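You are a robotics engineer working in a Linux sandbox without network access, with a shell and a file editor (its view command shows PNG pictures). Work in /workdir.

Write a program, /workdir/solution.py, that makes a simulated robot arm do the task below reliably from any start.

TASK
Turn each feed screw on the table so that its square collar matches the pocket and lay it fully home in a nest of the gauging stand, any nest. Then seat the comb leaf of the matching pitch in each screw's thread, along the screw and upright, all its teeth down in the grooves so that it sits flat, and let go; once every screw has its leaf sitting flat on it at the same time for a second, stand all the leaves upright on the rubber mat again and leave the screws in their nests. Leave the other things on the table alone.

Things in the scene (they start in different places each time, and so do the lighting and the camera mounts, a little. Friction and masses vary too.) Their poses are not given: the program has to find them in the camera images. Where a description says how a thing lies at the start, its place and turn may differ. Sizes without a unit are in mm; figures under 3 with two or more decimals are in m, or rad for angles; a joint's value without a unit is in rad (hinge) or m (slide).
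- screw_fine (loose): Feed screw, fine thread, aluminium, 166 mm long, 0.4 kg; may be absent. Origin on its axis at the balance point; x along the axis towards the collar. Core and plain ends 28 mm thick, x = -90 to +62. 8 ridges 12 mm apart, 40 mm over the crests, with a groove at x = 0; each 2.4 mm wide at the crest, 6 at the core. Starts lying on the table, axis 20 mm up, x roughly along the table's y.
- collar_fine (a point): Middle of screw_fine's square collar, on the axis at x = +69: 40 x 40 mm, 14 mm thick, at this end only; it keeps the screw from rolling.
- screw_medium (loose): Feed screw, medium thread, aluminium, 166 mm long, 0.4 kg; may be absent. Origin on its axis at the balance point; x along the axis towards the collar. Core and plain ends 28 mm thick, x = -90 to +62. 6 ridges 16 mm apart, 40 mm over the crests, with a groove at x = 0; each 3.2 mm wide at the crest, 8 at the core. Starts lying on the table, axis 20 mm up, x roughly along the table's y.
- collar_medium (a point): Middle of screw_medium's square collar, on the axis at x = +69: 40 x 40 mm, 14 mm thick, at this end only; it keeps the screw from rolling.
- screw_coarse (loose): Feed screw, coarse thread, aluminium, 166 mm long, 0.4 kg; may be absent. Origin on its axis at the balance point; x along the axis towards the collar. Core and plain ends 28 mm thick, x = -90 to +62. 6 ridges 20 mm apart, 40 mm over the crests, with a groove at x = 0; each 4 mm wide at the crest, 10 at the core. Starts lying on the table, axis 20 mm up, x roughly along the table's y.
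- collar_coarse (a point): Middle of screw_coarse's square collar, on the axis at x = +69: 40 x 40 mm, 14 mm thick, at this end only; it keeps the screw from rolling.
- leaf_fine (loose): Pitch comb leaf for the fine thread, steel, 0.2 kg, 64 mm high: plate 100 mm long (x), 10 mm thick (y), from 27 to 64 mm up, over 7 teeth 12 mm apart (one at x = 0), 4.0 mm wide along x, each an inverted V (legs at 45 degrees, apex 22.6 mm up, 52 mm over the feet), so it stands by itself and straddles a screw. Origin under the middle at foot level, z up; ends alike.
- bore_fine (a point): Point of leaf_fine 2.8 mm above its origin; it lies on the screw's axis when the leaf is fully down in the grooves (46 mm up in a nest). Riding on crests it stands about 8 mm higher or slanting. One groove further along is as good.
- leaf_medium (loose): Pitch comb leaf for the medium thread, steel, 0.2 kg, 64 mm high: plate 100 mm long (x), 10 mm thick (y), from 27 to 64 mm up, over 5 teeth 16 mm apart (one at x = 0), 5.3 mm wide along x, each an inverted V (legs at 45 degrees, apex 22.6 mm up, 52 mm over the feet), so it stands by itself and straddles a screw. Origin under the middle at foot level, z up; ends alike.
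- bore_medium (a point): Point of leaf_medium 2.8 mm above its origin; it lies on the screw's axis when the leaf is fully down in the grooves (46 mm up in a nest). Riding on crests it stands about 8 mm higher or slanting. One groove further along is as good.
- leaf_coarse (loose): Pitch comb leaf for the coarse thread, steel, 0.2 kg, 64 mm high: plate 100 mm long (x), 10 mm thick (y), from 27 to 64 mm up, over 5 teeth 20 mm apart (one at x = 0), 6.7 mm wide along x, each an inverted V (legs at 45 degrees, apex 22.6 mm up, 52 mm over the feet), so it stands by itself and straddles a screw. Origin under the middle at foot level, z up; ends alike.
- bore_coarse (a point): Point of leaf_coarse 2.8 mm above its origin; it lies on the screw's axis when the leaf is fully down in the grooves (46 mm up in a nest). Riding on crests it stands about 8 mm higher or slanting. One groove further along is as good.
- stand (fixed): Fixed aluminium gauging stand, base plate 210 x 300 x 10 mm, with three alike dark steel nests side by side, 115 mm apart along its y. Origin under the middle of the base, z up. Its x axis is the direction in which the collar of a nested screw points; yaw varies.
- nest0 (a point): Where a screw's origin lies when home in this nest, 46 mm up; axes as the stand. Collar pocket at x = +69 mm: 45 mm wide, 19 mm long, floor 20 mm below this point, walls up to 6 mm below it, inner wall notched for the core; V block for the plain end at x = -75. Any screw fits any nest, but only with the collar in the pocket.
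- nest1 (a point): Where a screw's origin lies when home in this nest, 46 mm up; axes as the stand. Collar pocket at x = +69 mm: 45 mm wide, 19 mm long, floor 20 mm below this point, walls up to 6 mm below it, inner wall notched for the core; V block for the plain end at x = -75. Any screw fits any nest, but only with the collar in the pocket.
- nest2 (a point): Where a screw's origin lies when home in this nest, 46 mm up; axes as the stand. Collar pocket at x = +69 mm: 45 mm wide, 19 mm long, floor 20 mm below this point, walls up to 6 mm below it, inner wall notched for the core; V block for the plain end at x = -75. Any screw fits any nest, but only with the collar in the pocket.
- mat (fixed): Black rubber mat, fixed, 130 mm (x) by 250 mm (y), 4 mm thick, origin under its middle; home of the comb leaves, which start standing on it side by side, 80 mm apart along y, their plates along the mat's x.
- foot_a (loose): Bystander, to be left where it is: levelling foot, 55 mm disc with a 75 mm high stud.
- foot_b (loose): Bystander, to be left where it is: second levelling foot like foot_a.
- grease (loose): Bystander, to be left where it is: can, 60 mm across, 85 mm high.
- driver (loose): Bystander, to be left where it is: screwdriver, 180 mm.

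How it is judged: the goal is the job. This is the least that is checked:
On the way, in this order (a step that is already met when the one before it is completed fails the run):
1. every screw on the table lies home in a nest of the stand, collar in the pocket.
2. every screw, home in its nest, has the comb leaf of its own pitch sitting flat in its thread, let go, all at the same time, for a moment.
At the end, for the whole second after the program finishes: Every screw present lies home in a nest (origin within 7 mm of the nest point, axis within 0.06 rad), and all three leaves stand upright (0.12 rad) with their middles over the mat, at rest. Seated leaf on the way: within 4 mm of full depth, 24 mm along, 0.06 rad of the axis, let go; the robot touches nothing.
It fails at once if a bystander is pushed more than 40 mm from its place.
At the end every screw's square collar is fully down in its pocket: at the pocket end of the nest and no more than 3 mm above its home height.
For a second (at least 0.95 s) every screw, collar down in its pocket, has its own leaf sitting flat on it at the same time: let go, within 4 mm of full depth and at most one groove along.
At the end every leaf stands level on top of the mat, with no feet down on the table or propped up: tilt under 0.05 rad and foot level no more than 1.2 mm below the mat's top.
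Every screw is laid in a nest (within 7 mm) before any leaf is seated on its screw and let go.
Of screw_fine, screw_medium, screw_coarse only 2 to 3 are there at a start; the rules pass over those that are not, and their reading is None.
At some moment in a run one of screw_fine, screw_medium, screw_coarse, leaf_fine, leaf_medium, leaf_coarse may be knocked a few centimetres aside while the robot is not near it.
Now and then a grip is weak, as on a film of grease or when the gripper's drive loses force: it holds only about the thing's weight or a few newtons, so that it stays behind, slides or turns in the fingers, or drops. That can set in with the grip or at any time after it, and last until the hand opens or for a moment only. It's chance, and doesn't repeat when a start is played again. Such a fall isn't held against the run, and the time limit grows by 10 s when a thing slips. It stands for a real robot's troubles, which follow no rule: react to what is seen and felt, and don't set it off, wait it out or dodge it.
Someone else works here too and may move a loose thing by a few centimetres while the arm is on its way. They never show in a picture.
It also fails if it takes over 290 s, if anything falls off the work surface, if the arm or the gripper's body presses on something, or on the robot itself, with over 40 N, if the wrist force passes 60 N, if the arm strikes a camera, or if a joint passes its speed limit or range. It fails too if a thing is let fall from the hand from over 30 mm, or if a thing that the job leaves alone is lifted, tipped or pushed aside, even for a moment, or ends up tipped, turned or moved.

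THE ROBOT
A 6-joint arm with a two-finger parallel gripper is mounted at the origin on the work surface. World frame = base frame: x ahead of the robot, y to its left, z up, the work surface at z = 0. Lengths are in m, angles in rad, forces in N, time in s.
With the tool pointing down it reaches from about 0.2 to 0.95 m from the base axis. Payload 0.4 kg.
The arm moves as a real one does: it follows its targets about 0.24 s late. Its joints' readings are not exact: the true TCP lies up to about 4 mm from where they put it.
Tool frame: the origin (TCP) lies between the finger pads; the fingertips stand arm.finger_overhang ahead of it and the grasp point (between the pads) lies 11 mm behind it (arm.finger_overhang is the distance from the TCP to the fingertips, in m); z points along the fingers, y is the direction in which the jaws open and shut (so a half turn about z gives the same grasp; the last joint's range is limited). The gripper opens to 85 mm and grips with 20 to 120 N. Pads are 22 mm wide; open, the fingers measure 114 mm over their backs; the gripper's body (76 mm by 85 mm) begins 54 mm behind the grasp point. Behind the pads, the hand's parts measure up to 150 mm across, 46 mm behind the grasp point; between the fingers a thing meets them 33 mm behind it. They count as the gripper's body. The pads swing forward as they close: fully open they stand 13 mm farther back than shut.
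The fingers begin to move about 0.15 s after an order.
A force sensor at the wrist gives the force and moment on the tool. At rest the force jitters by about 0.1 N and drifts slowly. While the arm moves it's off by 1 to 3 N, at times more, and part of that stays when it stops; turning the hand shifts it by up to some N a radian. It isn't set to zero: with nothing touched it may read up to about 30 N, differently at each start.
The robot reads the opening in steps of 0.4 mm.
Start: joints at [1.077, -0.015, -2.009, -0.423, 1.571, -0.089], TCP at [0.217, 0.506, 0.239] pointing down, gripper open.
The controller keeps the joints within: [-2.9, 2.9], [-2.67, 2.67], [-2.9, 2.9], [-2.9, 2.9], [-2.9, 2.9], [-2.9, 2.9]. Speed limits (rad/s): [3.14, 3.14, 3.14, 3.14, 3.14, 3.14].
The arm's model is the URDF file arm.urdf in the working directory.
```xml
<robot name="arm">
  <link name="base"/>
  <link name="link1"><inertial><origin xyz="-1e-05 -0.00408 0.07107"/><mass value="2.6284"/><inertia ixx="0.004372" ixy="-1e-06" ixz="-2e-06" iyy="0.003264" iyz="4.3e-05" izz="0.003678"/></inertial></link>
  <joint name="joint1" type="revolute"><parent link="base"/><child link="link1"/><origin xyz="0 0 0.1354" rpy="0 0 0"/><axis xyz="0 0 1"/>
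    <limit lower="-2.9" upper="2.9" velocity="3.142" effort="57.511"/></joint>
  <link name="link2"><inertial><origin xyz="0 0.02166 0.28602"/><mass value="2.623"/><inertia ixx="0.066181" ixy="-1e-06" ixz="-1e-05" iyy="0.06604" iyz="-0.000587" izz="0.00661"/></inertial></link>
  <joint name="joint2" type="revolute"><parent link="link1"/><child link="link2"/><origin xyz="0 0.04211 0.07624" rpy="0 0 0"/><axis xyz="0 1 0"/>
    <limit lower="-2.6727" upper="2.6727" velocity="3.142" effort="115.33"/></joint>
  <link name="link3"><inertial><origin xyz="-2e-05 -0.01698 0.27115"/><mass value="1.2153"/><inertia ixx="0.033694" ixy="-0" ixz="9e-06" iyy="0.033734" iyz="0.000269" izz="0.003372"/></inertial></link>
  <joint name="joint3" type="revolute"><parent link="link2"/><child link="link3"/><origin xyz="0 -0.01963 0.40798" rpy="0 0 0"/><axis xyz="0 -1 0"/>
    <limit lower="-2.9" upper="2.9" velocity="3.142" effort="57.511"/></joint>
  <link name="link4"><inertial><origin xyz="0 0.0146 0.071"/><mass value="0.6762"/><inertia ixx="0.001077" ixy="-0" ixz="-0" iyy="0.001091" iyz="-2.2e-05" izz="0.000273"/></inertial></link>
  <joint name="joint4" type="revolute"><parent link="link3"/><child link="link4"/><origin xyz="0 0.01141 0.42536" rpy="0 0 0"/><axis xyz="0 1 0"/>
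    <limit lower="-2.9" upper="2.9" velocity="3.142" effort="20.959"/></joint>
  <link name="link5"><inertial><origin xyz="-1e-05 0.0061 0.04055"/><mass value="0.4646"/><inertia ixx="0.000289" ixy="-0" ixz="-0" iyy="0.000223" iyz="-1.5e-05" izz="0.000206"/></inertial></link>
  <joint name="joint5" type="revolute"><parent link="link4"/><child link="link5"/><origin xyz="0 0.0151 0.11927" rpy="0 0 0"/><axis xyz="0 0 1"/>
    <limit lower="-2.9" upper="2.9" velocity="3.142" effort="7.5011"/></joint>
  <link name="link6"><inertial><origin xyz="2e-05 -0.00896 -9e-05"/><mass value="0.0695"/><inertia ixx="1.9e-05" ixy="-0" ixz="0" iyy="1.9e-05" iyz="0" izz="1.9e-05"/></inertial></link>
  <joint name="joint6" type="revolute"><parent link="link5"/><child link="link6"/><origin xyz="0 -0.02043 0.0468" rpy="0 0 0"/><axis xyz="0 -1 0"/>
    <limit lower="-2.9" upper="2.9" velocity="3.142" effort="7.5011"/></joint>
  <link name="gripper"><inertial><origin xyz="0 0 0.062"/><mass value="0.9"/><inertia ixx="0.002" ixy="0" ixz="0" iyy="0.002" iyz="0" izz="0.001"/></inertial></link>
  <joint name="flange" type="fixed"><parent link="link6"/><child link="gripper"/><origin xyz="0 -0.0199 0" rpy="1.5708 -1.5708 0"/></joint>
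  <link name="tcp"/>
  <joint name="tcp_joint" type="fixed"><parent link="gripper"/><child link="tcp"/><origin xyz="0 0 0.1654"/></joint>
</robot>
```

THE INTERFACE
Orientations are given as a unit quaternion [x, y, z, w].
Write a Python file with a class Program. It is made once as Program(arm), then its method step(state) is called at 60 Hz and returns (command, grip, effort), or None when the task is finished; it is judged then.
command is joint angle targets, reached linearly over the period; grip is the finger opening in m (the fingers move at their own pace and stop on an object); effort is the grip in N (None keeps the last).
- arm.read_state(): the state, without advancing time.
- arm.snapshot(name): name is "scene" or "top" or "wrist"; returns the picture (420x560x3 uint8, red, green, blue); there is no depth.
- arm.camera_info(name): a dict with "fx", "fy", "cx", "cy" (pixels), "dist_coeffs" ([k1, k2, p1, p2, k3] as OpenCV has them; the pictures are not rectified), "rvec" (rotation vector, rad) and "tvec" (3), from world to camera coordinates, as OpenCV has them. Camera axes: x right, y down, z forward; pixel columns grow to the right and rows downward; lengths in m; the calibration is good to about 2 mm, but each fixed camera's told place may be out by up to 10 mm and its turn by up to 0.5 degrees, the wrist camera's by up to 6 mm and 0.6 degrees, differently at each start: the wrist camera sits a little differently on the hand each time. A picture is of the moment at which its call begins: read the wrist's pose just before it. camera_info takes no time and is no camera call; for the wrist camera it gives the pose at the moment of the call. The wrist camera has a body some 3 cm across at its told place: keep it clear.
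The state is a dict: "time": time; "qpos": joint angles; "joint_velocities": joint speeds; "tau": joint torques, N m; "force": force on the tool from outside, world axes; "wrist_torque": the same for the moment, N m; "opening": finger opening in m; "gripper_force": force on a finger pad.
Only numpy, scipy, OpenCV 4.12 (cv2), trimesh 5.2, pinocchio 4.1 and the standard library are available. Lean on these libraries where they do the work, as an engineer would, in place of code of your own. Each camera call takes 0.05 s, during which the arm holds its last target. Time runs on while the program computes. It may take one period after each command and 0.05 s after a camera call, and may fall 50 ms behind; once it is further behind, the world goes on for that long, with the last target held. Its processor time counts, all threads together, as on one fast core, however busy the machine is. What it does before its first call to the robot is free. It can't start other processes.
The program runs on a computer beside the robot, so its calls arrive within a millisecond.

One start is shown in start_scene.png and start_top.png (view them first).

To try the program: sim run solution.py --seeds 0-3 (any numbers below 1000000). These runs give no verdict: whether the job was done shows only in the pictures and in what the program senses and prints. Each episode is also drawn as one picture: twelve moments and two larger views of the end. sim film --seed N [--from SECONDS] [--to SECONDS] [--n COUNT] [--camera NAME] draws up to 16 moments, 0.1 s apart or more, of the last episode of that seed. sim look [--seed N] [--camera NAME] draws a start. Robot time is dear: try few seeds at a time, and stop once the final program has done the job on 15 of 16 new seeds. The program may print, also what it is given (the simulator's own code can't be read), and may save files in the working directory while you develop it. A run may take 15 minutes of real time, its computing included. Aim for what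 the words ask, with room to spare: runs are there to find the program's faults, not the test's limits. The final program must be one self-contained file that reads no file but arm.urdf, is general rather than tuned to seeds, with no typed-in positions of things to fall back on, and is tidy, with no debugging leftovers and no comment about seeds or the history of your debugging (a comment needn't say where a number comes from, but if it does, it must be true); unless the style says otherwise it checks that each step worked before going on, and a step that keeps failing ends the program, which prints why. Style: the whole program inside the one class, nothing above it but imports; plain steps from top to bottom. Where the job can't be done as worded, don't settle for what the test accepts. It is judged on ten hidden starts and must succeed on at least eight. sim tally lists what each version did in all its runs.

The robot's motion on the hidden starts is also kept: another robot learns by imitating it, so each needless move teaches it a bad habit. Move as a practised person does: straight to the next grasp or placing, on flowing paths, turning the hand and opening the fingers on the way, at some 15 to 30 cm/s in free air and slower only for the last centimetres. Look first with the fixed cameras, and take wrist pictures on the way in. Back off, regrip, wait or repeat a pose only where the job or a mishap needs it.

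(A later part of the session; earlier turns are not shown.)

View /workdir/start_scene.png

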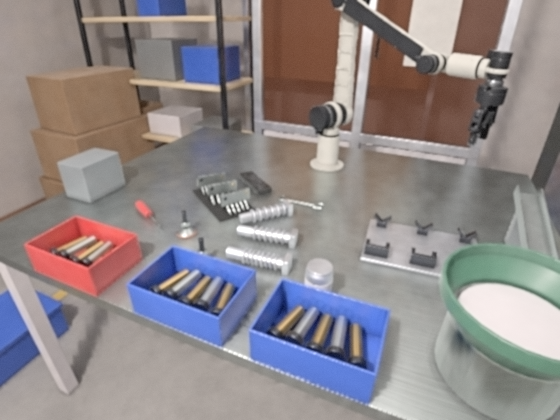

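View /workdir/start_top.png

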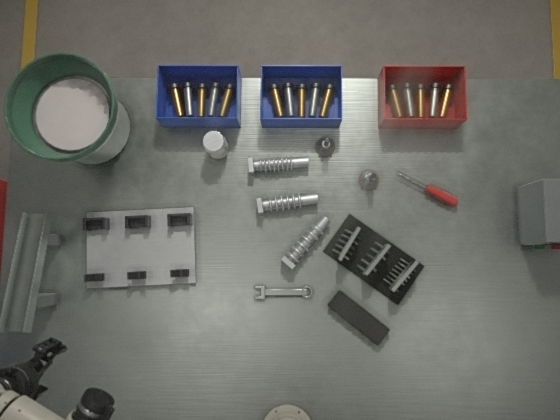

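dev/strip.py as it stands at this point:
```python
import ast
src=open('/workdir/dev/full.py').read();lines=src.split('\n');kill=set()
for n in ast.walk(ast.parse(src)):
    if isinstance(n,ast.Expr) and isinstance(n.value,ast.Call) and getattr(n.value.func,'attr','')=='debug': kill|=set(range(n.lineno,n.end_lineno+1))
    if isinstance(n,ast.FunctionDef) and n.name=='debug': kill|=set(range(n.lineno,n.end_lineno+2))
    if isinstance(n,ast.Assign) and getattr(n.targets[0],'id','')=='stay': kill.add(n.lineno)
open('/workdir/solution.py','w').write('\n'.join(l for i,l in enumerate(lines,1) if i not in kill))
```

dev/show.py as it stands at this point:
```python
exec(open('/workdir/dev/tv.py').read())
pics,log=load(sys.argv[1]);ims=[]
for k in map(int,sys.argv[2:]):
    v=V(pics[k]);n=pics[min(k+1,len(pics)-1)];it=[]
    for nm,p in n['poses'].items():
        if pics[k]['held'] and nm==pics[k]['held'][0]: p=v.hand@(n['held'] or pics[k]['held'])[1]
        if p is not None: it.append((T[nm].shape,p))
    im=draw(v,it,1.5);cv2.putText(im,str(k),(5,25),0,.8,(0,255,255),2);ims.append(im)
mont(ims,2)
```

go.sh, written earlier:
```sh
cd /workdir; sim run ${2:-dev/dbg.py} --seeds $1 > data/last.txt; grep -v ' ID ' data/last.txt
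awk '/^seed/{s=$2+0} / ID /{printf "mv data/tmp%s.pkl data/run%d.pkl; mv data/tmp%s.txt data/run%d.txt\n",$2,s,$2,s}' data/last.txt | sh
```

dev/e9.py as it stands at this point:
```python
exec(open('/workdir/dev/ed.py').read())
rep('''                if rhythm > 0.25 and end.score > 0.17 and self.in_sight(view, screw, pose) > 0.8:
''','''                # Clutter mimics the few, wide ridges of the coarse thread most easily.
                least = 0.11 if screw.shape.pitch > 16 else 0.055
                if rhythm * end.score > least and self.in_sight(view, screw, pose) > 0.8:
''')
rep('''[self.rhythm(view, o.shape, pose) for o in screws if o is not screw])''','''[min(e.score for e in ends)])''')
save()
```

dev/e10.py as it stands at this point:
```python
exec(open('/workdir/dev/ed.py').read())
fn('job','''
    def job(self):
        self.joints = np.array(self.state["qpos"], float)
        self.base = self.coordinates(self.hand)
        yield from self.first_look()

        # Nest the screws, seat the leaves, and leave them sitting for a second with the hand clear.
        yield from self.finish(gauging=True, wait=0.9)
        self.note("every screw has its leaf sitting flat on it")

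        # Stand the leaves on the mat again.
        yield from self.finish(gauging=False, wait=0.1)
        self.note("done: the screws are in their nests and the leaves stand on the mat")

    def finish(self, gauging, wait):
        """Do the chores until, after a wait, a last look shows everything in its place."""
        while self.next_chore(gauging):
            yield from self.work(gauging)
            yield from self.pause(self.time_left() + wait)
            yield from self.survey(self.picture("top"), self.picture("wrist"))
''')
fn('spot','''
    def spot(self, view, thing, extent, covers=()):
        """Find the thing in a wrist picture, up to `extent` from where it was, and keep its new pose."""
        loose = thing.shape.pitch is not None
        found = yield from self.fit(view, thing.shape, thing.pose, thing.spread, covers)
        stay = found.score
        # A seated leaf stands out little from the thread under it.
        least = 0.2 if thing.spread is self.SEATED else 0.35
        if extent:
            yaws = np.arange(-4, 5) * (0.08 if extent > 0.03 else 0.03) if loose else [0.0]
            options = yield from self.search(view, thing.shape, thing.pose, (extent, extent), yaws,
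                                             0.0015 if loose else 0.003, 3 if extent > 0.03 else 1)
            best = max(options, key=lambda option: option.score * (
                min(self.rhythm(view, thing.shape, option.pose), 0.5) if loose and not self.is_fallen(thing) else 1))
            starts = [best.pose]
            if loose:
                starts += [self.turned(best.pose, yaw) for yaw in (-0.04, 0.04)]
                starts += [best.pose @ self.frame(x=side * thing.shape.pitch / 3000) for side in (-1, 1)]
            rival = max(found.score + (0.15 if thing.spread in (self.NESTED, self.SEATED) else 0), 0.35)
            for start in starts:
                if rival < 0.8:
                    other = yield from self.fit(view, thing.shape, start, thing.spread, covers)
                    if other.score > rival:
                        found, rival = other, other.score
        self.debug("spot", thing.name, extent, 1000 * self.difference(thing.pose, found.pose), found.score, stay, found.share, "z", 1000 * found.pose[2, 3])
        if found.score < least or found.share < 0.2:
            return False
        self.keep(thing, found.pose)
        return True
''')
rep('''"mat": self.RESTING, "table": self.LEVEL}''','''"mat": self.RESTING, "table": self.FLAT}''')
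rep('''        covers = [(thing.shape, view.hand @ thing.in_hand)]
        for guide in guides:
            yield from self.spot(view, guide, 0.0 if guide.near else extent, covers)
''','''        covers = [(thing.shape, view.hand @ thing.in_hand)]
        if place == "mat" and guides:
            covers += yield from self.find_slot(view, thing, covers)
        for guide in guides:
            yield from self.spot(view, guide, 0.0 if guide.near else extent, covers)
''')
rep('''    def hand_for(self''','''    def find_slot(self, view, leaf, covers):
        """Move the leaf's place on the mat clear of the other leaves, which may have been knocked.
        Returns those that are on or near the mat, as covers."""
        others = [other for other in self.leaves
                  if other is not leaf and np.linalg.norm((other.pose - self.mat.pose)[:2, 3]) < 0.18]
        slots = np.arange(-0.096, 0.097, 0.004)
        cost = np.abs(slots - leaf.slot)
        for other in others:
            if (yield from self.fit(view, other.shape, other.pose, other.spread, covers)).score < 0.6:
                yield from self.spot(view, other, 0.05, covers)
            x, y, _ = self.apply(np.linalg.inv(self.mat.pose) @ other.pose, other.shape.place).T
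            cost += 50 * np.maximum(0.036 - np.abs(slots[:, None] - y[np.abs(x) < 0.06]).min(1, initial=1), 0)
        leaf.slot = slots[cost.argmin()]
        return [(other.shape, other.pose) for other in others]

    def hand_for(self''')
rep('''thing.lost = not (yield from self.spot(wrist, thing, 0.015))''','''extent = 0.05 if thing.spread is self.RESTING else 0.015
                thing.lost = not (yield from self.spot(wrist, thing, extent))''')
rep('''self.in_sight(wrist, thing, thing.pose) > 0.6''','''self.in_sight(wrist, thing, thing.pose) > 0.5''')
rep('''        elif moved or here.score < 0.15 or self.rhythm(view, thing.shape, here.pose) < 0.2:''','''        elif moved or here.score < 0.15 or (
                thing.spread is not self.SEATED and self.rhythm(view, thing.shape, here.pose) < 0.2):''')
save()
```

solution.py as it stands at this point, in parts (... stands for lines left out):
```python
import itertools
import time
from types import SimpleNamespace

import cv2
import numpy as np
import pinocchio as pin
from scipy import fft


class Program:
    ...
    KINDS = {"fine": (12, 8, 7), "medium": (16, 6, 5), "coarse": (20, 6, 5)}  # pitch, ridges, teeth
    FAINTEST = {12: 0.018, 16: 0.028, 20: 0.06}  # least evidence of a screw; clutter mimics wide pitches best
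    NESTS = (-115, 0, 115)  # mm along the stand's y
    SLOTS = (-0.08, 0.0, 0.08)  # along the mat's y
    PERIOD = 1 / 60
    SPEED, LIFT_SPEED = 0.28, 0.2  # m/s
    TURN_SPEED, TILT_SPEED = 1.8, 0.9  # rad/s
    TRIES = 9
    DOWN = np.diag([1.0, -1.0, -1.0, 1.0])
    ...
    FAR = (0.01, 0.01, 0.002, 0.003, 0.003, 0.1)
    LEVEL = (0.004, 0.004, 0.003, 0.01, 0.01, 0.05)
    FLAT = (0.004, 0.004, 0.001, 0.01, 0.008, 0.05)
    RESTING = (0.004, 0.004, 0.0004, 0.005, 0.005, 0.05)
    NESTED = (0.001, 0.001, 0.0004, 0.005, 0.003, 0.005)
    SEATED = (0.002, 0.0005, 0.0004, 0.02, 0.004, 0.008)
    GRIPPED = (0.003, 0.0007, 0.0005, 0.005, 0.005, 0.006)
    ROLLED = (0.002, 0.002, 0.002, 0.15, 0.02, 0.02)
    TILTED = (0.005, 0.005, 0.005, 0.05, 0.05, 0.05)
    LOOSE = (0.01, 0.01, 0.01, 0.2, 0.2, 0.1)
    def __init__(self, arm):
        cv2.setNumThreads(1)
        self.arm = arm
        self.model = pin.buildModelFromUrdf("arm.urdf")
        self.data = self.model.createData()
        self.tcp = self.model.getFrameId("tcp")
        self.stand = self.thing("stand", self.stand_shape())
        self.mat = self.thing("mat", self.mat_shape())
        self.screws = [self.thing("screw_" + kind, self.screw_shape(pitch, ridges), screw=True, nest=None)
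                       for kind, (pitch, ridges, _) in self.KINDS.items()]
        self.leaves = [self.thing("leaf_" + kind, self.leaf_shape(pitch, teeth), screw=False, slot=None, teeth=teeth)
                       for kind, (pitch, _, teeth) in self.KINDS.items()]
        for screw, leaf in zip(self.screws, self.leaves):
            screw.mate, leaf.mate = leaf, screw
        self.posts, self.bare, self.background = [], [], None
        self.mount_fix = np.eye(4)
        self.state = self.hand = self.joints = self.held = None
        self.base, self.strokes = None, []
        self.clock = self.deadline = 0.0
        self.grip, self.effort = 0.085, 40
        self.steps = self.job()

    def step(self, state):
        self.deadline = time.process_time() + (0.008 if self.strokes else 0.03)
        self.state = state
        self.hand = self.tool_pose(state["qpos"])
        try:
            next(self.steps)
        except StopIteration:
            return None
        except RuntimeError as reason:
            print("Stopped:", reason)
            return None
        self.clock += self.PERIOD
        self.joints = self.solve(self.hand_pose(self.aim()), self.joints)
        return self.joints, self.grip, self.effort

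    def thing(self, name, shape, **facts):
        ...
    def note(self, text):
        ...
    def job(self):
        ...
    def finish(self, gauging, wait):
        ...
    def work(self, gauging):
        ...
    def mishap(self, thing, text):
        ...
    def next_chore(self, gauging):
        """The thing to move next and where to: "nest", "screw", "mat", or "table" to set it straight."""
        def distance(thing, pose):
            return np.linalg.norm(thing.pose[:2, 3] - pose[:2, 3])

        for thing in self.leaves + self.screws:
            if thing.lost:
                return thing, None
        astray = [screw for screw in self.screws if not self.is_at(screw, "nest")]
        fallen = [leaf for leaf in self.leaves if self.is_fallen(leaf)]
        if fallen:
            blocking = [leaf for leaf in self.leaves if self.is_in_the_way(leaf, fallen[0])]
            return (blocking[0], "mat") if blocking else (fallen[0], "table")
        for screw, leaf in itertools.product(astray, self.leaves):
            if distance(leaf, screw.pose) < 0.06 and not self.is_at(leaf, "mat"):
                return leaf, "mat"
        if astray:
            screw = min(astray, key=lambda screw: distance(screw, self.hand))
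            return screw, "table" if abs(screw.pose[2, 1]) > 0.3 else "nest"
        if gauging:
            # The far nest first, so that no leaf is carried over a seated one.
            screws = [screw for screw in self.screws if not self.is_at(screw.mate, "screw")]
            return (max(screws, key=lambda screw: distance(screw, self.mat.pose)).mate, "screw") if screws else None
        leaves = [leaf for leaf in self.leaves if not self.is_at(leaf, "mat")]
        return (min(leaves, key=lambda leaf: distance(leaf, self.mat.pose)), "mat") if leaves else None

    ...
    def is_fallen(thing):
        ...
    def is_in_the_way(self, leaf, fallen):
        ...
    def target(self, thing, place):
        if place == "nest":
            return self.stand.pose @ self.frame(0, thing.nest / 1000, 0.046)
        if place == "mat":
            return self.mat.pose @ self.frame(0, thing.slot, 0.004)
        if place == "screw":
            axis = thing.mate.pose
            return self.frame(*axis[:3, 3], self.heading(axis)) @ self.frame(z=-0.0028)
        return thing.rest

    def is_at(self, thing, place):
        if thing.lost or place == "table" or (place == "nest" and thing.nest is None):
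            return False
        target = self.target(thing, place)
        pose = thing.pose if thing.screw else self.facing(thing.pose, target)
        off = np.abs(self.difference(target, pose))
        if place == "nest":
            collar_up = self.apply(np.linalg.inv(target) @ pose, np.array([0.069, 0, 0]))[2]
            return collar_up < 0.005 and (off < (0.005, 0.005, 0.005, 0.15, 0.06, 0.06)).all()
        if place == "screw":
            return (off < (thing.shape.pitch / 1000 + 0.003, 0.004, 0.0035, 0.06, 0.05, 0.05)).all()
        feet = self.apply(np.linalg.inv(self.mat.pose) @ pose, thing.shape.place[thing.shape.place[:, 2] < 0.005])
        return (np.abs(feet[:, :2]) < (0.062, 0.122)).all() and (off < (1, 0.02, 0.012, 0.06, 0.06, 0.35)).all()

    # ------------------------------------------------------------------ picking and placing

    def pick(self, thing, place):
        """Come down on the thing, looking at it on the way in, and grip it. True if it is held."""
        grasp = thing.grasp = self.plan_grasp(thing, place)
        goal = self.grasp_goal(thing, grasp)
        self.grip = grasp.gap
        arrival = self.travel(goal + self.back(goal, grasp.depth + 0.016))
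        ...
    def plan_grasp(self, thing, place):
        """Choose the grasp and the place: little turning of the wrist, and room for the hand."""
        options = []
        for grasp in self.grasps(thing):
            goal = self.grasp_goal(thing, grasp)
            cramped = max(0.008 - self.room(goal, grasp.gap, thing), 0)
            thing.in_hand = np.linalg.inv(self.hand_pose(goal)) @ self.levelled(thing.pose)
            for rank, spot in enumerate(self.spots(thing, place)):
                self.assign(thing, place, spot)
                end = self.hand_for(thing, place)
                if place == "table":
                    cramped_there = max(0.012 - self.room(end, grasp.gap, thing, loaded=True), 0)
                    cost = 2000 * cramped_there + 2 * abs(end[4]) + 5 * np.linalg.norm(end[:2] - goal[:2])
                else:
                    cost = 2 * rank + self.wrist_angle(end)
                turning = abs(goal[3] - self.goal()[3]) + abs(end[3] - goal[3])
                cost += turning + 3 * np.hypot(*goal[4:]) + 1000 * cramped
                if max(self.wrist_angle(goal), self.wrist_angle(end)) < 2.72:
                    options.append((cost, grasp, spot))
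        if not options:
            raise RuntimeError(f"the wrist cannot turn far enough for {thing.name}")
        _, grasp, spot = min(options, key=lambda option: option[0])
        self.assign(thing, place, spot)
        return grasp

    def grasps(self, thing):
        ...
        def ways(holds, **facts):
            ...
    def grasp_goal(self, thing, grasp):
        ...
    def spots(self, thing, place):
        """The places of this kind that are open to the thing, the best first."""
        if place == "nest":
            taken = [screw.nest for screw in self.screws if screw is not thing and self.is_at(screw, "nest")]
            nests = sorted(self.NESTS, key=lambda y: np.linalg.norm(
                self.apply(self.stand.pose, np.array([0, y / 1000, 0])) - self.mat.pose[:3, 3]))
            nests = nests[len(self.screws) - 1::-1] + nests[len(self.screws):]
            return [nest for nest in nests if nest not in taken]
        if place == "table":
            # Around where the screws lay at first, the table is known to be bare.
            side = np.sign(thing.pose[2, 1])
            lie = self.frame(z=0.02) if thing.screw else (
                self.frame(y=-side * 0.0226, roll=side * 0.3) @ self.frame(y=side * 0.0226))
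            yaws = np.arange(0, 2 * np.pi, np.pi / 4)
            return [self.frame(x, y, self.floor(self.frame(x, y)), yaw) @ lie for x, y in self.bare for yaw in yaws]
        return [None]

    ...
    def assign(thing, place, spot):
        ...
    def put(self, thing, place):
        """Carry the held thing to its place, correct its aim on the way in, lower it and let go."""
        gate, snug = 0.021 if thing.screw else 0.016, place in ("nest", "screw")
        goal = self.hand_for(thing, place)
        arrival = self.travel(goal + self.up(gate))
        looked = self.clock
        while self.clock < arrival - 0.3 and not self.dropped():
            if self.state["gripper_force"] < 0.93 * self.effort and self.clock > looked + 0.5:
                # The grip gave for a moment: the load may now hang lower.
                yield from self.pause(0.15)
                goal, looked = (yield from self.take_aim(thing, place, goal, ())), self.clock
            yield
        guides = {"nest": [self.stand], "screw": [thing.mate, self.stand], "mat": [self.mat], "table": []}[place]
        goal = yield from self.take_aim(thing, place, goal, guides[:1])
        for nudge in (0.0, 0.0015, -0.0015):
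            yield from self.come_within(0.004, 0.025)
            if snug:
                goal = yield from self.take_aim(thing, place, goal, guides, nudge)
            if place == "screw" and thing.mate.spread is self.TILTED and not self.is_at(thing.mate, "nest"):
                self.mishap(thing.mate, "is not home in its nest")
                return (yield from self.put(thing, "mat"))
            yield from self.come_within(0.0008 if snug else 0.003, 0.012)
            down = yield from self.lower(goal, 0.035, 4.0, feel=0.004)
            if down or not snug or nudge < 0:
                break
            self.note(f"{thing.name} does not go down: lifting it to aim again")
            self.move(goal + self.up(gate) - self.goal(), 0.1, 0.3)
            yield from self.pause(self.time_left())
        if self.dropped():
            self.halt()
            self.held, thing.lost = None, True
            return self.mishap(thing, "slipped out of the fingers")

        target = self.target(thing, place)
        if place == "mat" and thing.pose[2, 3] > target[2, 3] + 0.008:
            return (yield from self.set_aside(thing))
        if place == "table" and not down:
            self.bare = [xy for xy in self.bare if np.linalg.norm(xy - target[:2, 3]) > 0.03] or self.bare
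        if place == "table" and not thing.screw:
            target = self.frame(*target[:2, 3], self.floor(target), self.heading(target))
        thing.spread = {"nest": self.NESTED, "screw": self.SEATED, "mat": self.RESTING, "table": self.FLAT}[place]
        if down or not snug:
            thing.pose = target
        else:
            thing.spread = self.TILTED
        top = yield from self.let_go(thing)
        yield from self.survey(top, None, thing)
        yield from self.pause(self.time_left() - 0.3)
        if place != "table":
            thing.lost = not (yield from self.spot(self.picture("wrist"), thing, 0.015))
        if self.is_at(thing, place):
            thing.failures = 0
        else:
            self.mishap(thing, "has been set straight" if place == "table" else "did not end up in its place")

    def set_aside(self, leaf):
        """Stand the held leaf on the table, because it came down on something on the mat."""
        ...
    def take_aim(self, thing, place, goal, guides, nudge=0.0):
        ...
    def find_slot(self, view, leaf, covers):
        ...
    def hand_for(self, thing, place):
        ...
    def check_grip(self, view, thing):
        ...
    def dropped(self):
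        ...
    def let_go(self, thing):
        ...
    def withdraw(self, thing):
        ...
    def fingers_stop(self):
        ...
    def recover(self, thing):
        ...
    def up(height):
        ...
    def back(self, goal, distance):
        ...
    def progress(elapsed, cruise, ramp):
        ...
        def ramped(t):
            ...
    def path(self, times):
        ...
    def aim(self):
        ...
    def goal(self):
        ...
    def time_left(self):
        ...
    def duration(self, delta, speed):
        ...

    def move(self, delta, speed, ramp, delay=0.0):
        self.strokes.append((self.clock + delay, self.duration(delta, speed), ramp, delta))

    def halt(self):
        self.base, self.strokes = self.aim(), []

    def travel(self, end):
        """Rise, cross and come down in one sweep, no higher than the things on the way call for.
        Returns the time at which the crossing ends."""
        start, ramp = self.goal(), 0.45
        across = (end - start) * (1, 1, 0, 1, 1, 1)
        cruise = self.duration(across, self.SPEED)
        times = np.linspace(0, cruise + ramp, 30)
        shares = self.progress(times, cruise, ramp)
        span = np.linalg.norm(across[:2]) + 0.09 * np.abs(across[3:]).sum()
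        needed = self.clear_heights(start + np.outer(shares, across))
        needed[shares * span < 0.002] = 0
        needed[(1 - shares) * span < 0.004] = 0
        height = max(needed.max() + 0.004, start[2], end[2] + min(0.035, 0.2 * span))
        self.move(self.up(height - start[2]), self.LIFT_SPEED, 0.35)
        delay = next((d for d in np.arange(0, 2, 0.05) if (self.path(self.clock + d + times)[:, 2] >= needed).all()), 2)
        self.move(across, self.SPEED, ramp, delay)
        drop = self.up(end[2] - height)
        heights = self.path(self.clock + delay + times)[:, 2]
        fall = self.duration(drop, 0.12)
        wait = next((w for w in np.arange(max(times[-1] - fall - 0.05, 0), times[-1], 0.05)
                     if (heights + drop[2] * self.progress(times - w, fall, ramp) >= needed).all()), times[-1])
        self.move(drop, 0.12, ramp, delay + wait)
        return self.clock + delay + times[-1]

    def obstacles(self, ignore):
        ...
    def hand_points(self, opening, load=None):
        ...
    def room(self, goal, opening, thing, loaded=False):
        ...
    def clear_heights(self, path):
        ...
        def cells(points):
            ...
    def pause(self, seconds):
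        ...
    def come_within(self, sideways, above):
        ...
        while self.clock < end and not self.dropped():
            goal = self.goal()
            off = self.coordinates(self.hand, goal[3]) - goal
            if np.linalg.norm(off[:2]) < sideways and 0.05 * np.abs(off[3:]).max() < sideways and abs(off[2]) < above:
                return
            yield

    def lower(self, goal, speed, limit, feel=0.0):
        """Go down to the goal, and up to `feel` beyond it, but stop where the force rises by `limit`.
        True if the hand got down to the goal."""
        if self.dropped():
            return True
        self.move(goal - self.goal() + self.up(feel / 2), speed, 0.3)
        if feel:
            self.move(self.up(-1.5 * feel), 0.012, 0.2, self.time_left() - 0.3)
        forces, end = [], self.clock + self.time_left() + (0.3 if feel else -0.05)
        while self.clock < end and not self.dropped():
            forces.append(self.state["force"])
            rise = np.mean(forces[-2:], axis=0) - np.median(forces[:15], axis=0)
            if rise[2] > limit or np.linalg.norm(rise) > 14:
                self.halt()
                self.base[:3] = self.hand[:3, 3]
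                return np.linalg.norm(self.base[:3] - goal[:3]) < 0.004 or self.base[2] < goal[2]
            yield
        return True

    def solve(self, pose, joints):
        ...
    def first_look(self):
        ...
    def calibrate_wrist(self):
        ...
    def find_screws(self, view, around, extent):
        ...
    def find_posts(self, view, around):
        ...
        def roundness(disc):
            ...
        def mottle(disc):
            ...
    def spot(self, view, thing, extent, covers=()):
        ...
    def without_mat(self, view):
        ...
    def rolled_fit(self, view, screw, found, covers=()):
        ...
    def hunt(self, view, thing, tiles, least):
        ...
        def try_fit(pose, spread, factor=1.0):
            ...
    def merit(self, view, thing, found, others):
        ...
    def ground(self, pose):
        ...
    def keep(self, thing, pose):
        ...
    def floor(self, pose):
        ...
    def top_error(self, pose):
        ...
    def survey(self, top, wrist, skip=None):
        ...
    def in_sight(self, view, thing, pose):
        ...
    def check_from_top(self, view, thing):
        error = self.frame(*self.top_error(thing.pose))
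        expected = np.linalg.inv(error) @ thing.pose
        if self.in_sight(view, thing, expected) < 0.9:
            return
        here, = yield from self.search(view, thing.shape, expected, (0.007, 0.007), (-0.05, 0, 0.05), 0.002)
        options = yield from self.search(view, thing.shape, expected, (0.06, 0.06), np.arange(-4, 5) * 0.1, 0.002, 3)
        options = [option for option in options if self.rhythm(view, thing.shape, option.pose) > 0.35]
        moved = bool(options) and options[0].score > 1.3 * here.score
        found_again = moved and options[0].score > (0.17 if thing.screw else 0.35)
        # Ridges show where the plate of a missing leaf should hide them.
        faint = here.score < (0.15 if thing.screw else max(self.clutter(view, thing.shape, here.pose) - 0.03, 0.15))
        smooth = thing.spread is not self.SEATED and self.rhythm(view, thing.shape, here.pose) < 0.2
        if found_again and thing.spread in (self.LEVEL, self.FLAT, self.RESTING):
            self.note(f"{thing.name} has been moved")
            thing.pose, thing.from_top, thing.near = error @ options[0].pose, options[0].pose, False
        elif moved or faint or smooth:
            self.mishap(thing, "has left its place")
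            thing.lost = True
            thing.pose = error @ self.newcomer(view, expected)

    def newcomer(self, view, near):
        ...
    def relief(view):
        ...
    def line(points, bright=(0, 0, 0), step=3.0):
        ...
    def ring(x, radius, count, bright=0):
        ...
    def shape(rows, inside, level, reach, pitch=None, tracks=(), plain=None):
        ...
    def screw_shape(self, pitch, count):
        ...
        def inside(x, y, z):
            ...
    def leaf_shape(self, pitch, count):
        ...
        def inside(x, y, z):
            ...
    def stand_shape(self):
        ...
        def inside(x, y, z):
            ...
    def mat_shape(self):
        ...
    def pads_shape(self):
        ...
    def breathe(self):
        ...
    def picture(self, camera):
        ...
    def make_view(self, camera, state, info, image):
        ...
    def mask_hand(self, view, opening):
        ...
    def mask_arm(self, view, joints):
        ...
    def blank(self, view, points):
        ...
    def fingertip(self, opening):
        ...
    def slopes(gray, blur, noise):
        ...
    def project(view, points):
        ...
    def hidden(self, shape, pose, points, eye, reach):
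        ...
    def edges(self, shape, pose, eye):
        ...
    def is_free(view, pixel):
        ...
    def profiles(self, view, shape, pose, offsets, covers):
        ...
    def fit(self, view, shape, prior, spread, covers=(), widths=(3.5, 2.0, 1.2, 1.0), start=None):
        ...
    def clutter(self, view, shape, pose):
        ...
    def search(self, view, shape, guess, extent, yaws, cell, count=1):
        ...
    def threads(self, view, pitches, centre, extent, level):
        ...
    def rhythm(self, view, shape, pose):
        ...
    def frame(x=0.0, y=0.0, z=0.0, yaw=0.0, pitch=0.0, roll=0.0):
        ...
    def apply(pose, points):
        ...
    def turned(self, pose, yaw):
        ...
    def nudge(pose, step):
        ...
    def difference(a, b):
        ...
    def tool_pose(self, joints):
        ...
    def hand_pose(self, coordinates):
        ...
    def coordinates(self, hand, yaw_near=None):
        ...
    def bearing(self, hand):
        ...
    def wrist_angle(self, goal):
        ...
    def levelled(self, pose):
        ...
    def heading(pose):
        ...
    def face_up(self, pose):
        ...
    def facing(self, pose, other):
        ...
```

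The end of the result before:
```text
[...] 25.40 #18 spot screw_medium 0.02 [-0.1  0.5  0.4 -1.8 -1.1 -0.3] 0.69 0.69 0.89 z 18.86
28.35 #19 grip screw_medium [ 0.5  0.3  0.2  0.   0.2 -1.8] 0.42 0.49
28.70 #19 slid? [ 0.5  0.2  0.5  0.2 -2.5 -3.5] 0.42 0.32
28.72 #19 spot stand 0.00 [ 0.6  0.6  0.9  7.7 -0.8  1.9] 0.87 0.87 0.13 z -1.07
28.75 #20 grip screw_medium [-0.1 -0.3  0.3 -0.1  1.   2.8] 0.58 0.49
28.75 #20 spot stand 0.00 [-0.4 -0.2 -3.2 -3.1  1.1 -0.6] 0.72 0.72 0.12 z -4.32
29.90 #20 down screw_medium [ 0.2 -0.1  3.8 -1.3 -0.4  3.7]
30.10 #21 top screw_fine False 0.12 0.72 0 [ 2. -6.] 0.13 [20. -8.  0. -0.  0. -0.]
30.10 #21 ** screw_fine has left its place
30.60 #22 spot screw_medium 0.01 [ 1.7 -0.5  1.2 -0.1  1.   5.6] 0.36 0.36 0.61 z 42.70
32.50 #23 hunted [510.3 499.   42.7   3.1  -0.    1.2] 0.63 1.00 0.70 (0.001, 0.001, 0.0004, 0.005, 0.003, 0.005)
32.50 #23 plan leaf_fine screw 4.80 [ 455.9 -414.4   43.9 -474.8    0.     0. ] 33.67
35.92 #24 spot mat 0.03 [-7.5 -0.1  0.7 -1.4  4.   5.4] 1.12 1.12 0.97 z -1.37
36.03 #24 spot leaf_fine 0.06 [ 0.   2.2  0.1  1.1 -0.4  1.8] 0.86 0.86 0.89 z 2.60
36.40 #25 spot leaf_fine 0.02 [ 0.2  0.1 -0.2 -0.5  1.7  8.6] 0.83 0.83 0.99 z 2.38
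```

```bash
cd /workdir && cat > dev/e18.py <<'E'
exec(open('/workdir/dev/ed.py').read())
rep("import time\n","import time\nfrom collections import deque\n")
rep('''    RESTING =''','''    SLIVER = (0.003, 0.003, 0.0001, 0.0005, 0.0005, 0.004)
    RESTING =''')
rep("screw=True, nest=None)","screw=True, nest=None, home=None)")
rep('''        self.clock = self.deadline = 0.0
''','''        self.forces = deque(maxlen=60)
        self.clock = self.deadline = 0.0
''')
rep('''        try:
            next(self.steps)''','''        self.flinch()
        try:
            next(self.steps)''')
rep('''    def travel(self''','''    def flinch(self):
        """Stop and ease off at once if the hand runs into something."""
        self.forces.append(np.array(self.state["force"]))
        if len(self.forces) > 30 and np.linalg.norm(self.forces[-1] - np.median(self.forces, axis=0)) > 22:
            self.note("the hand ran into something")
            self.forces.clear()
            self.base, self.strokes = self.coordinates(self.hand, self.goal()[3]), []
            self.move(self.up(0.01), 0.1, 0.2)

    def travel(self''')
rep('''        stay = found.score
''','''        if not loose and thing.near and found.share < 0.3:
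            # A small part of a fixture tells little about its height and tilt.
            found = yield from self.fit(view, thing.shape, prior, self.SLIVER, covers)
        stay = found.score
''')
rep('''        pose = thing.pose if thing.screw else self.facing(thing.pose, target)
        off = np.abs(self.difference(target, pose))
        if place == "nest":
            collar_up = self.apply(np.linalg.inv(target) @ pose, np.array([0.069, 0, 0]))[2]
            return collar_up < 0.005 and (off < (0.005, 0.005, 0.005, 0.15, 0.06, 0.06)).all()
''','''        if place == "nest":
            return any(self.lies_in(thing.pose, nest) for nest in (target, thing.home) if nest is not None)
        pose = self.facing(thing.pose, target)
        off = np.abs(self.difference(target, pose))
''')
rep('''    # ------------------------------------------------------------------ picking and placing
''','''    def lies_in(self, pose, nest):
        collar_up = self.apply(np.linalg.inv(nest) @ pose, np.array([0.069, 0, 0]))[2]
        off = np.abs(self.difference(nest, pose))
        return collar_up < 0.005 and (off < (0.005, 0.005, 0.005, 0.15, 0.06, 0.06)).all()

    # ------------------------------------------------------------------ picking and placing
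''')
rep('''            thing.failures = 0
''','''            thing.failures = 0
            # The nest as it was seen from here, which later views of other nests do not upset.
            screw = thing if thing.screw else thing.mate
            if snug:
                screw.home = self.target(screw, "nest")
''')
rep('''            taken = [screw.nest for screw in self.screws if screw is not thing and self.is_at(screw, "nest")]
''','''            others = [self.difference(self.stand.pose, screw.pose) for screw in self.screws if screw is not thing]
            taken = [nest for nest in self.NESTS for x, y, *_ in others if abs(x) < 0.1 and abs(y - nest / 1000) < 0.05]
''')
rep('''            screw = min(astray, key=lambda screw: distance(screw, self.hand))
''','''            screw = min(astray, key=lambda screw: (screw.pose[2, 3] < 0.027, distance(screw, self.hand)))
''')
rep('''        if astray:
''','''        if astray:
            # The nearest, but first any that lies on the stand and may block a nest.
''')
rep('''        moved = bool(options) and options[0].score > 1.3 * here.score
        found_again = moved and options[0].score > (0.17 if thing.screw else 0.35)
''','''        moved = bool(options) and options[0].score > max(1.3 * here.score, 0.17)
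        found_again = moved and (thing.screw or options[0].score > 0.35)
''')
rep("faint = here.score < (0.15 if thing.screw","faint = here.score < (0.09 if thing.screw")
rep('''    def lower(self, goal, speed, limit, feel=0.0):''','''    def lower(self, goal, speed, limit, feel=0.0, slack=0.004):''')
rep("True if the hand got down to the goal.","True if the hand got within `slack` of the goal.")
rep("self.base[:3] - goal[:3]) < 0.004 or","self.base[:3] - goal[:3]) < slack or")
rep("4.0, feel=0.004)","4.0, feel=0.004, slack=0.006 if thing.screw else 0.004)")
rep("raise RuntimeError(f\"the wrist cannot turn far enough for {thing.name}\")","raise RuntimeError(f\"no place that the wrist can reach is free for {thing.name}\")")
save()
E
python3 dev/e18.py; python3 dev/strip.py; awk 'length>120{print FILENAME":"NR": "length}' solution.py; sh dev/go.sh 308,60; for s in 308 60; do grep 'spot stand\|down\|spot screw.* 0.00' data/run$s.txt | cut -c1-140; done
```

```text
seed 308: ran (87.07 s, 0.25 s of it while the program computed)
  peaks (forces smoothed over 0.04 s; joint_speed as a share of its limit): {'wrist_N': 10.67, 'joint_speed': 0.34}; upsets: ['screw_fine was moved 21 mm at 2.5 s', 'screw_coarse knocked at 50.6 s']
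  printed:
    0.8 s: found screw_medium, screw_fine, screw_coarse
    57.9 s: every screw has its leaf sitting flat on it
    85.6 s: done: the screws are in their nests and the leaves stand on the mat
seed 60: ran (63.6 s, 0.25 s of it while the program computed)
  peaks (forces smoothed over 0.04 s; joint_speed as a share of its limit): {'wrist_N': 11.87, 'joint_speed': 0.5}
  printed:
    0.8 s: found screw_medium, screw_coarse
    22.4 s: leaf_medium has been moved
    23.2 s: leaf_medium is not where it was
    44.3 s: every screw has its leaf sitting flat on it
    62.2 s: done: the screws are in their nests and the leaves stand on the mat
seed 60 drawn, picture: /workdir/pics/film_169_60.png
seed 308 drawn, picture: /workdir/pics/film_169_308.png
2 run
7.58 #4 spot stand 0.03 [ 0.3  2.9 -0.4 -9.9  5.9  7.5] 0.78 0.78 0.37 z -2.16
7.98 #5 spot stand 0.00 [ 0.6 -0.6  0.  10.4 -5.3 -2.4] 0.84 0.84 0.18 z -2.15
9.48 #5 down screw_fine [ 0.2  0.3  1.8  1.  -0.9 -3.5]
16.43 #10 spot stand 0.00 [-1.1  0.8  0.5  1.6 -6.9 -0. ] 0.60 0.60 0.51 z -1.62
16.90 #11 spot stand 0.00 [ 1.4 -0.8 -0.3 -5.2  8.1 -3.1] 0.76 0.76 0.34 z -1.89
18.43 #11 down screw_coarse [ 0.7  0.3  1.  -0.1 -2.6  0.4]
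25.03 #16 spot stand 0.00 [ 0.7  0.3  0.   3.7 -1.2  0.7] 0.91 0.91 0.13 z -1.89
25.13 #17 spot stand 0.00 [-0.1 -0.3 -0.  -0.  -0.  -0.8] 0.68 0.68 0.11 z -1.90
26.20 #17 down screw_medium [ 0.1 -0.1  1.3 -0.5  0.3  3.3]
35.13 #22 spot screw_fine 0.00 [ 1.6  1.   0.2 -0.4  0.6  0.5] 0.69 0.69 0.85 z 44.94
35.57 #23 spot screw_fine 0.00 [-0.3 -0.5  0.  -0.2  0.  -0.5] 0.74 0.74 0.56 z 44.98
35.58 #23 spot stand 0.00 [-0.3  0.7  3.3  3.3  0.6  6.3] 0.78 0.78 0.44 z 1.43
36.55 #23 down leaf_fine [ 0.3  0.5  0.3  0.5 -1.4  0.1]
44.78 #28 spot screw_coarse 0.00 [ 1.8  0.9  0.  -0.6  0.3  1.5] 0.79 0.79 0.78 z 44.54
45.27 #29 spot screw_coarse 0.00 [-0.4 -0.5  0.1 -0.3 -0.2  0.1] 0.91 0.91 0.51 z 44.59
45.30 #29 spot stand 0.00 [ 0.1 -0.1 -0.1 -4.7 -4.1 -2.9] 0.73 0.73 0.67 z 1.35
46.32 #29 down leaf_coarse [ 0.5 -0.1 -0.1 -0.9 -1.8 -0.1]
54.30 #34 spot screw_medium 0.00 [ 1.8  1.5  0.  -1.   0.3  2.4] 0.71 0.71 0.82 z 44.75
54.77 #35 spot screw_medium 0.00 [-0.4 -0.2  0.1 -0.4 -0.5  0.3] 0.86 0.86 0.52 z 44.86
54.80 #35 spot stand 0.00 [ 0.   0.5  0.9  4.3  8.7 -3.4] 0.78 0.78 0.44 z 2.24
55.97 #35 down leaf_medium [ 0.5 -0.2 -0.8 -2.4 -2.3  0.5]
64.03 #42 down leaf_medium [-0.4  0.1 -0.4 -0.2 -8.8  0.2]
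73.53 #47 down leaf_coarse [-0.4  0.1  0.6  0.5  0.6 -0.2]
84.38 #52 down leaf_fine [-0.4 -0.  -0.1  3.8 -9.1  0.2]
7.95 #4 spot stand 0.03 [-9.4  9.1 -0.9  7.1 -3.5 11.6] 0.69 0.36 0.62 z -1.78
8.47 #5 spot stand 0.00 [  0.    0.5   0.7  -5.8   1.2 -10.4] 0.89 0.89 0.48 z -1.10
9.63 #5 down screw_coarse [ 0.5  0.  -1.7  0.1 -1.8  0.2]
16.25 #10 spot stand 0.00 [ 0.5  2.1 -0.  -1.4  2.2  1.7] 0.62 0.62 0.28 z -1.10
16.70 #11 spot stand 0.00 [-0.2 -1.7 -0.  -0.1 -0.1  1.1] 0.61 0.61 0.19 z -1.14
18.30 #11 down screw_medium [ 0.6 -0.2 -0.4 -0.2 -1.9 -0.3]
28.95 #21 spot screw_medium 0.00 [ 2.3 -0.2 -0.   0.3  0.3 -1.1] 0.55 0.55 0.88 z 45.15
29.42 #22 spot screw_medium 0.00 [-0.8  0.1 -0.   0.1 -0.   0.8] 0.80 0.80 0.53 z 45.15
29.43 #22 spot stand 0.00 [-0.7 -0.6  0.4 -2.3 -5.2 -5.7] 0.78 0.78 0.45 z -0.74
30.77 #22 down leaf_medium [ 0.2 -0.2  3.  -1.6 -1.2  0.1]
40.33 #27 spot screw_coarse 0.00 [ 1.8 -0.  -0.1  0.   0.3 -1.2] 0.59 0.59 0.88 z 45.33
40.83 #28 spot screw_coarse 0.00 [-0.8  0.2 -0.1 -0.   0.1  1.1] 0.88 0.88 0.51 z 45.26
40.85 #28 spot stand 0.00 [ 1.2 -0.1  0.1  6.4 -1.6  1.8] 0.79 0.79 0.67 z -0.61
42.40 #28 down leaf_coarse [ 0.7  0.  -1.3  0.2 -2.2  2.3]
50.93 #35 down leaf_coarse [-0.3 -0.7  2.5  2.2 -0.8  1.1]
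61.07 #40 down leaf_medium [-0.4 -0.   2.3  2.2  0.3  0.2]
```

```bash
cd /workdir && awk '$1>18 && $1<32' data/run60.txt | grep -v ' hunt ' | cut -c1-160; python3 dev/show.py 60 14 15 16 17
```

View /workdir/pics/a.png

```text
18.30 #11 down screw_medium [ 0.6 -0.2 -0.4 -0.2 -1.9 -0.3]
18.50 #12 top screw_coarse False 0.44 0.66 0 [-1.6  2.4] 0.44 [-1.6  2.4 -0.  -0.   0.  -0. ]
18.55 #12 top leaf_fine False 0.49 0.75 0.07 [ 0. -0.] 0.48 [ 0. -0.  0. -0. -0. -0.]
18.60 #12 top leaf_medium False 0.50 0.67 0.04 [ 0.9 -1.8] 0.54 [ 0.9 -1.8  0.  -0.   0.  -0. ]
18.65 #12 top leaf_coarse False 0.70 0.83 0.05 [ 0. -0.] 0.71 [ 0. -0.  0. -0. -0.  0.]
19.00 #13 spot screw_medium 0.01 [ 0.6 -0.2  0.3 -0.   0.   0.4] 0.48 0.48 0.59 z 45.20
19.00 #13 plan leaf_medium screw 4.91 [ 528.1 -290.9   45.1 -471.1    0.     0. ] 24.36
21.80 #14 spot mat 0.03 [ -3.9   6.6  -1.2   1.1   0.6 -20.2] 1.00 1.00 0.46 z -2.05
22.02 #14 spot leaf_medium 0.06 [ -0.4   0.4   0.1  -0.9  -0.2 -20. ] 0.77 0.73 0.83 z 2.03
22.37 #15 spot leaf_medium 0.02 [-16.3  -5.9  -0.    3.1  -1.1  23.1] 0.65 0.22 1.00 z 1.99
22.37 #15 ** leaf_medium has been moved
22.37 #15 plan leaf_medium screw 1.12 [ 546.  -301.4   44.  -468.     0.     0. ] 26.42
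22.97 #16 spot leaf_medium 0.06 [ 0.3 -0.7 -0.1 -1.6 -1.1  0.8] 0.47 0.47 0.96 z 1.87
23.18 #17 spot leaf_medium 0.02 [ 0.3 -1.  -0.1 -1.7 -0.2  2.4] 0.51 0.51 0.97 z 1.88
23.18 #17 ** leaf_medium is not where it was
23.80 #18 spot leaf_fine 0.05 [-0.9 -2.8 -0.1 -1.1  2.6 -9.5] 0.76 0.76 0.61 z 1.85
24.00 #18 hunted [  530.9  -293.5     1.1 -3598.4     5.      3.7] 0.78 0.83 0.78 (0.004, 0.004, 0.001, 0.01, 0.008, 0.05)
24.00 #18 plan leaf_medium screw 1.09 [ 530.9 -293.5   43.1 -456.8    0.     0. ] 25.76
24.37 #19 spot leaf_medium 0.06 [ 0.5 -0.1 -0.4  0.5  0.9 -1.2] 0.84 0.84 0.85 z 0.78
24.50 #20 spot leaf_medium 0.02 [ 0.1  0.2 -0.3  1.  -0.6  1.4] 0.83 0.83 0.89 z 0.52
28.87 #21 grip leaf_medium [-0.6  0.2 -0.1  1.7  6.4 -2.8] 0.71 0.47
28.95 #21 spot screw_medium 0.00 [ 2.3 -0.2 -0.   0.3  0.3 -1.1] 0.55 0.55 0.88 z 45.15
29.35 #22 grip leaf_medium [-0.3  0.2  0.1 -0.7 -3.  -0.2] 0.65 0.48
29.42 #22 spot screw_medium 0.00 [-0.8  0.1 -0.   0.1 -0.   0.8] 0.80 0.80 0.53 z 45.15
29.43 #22 spot stand 0.00 [-0.7 -0.6  0.4 -2.3 -5.2 -5.7] 0.78 0.78 0.45 z -0.74
30.77 #22 down leaf_medium [ 0.2 -0.2  3.  -1.6 -1.2  0.1]
30.97 #23 top screw_coarse False 0.43 0.63 0 [-2.   0.4] 0.43 [-2.   0.4  0.  -0.   0.  -0. ]
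31.03 #23 top leaf_fine False 0.43 0.59 0.07 [1.2 2.6] 0.42 [ 1.2  2.6  0.   0.   0.  -0. ]
31.08 #23 top leaf_coarse False 0.70 0.81 0.05 [ 0. -0.] 0.71 [ 0. -0.  0. -0. -0.  0.]
31.45 #24 spot leaf_medium 0.01 [ 0.6 -0.8 -0.3 -2.2 -1.9  8.3] 0.59 0.59 0.79 z 42.09
31.45 #24 plan leaf_coarse screw 1.72 [ 458.2 -439.7   44.  -527.4    0.     0. ] 38.32
```

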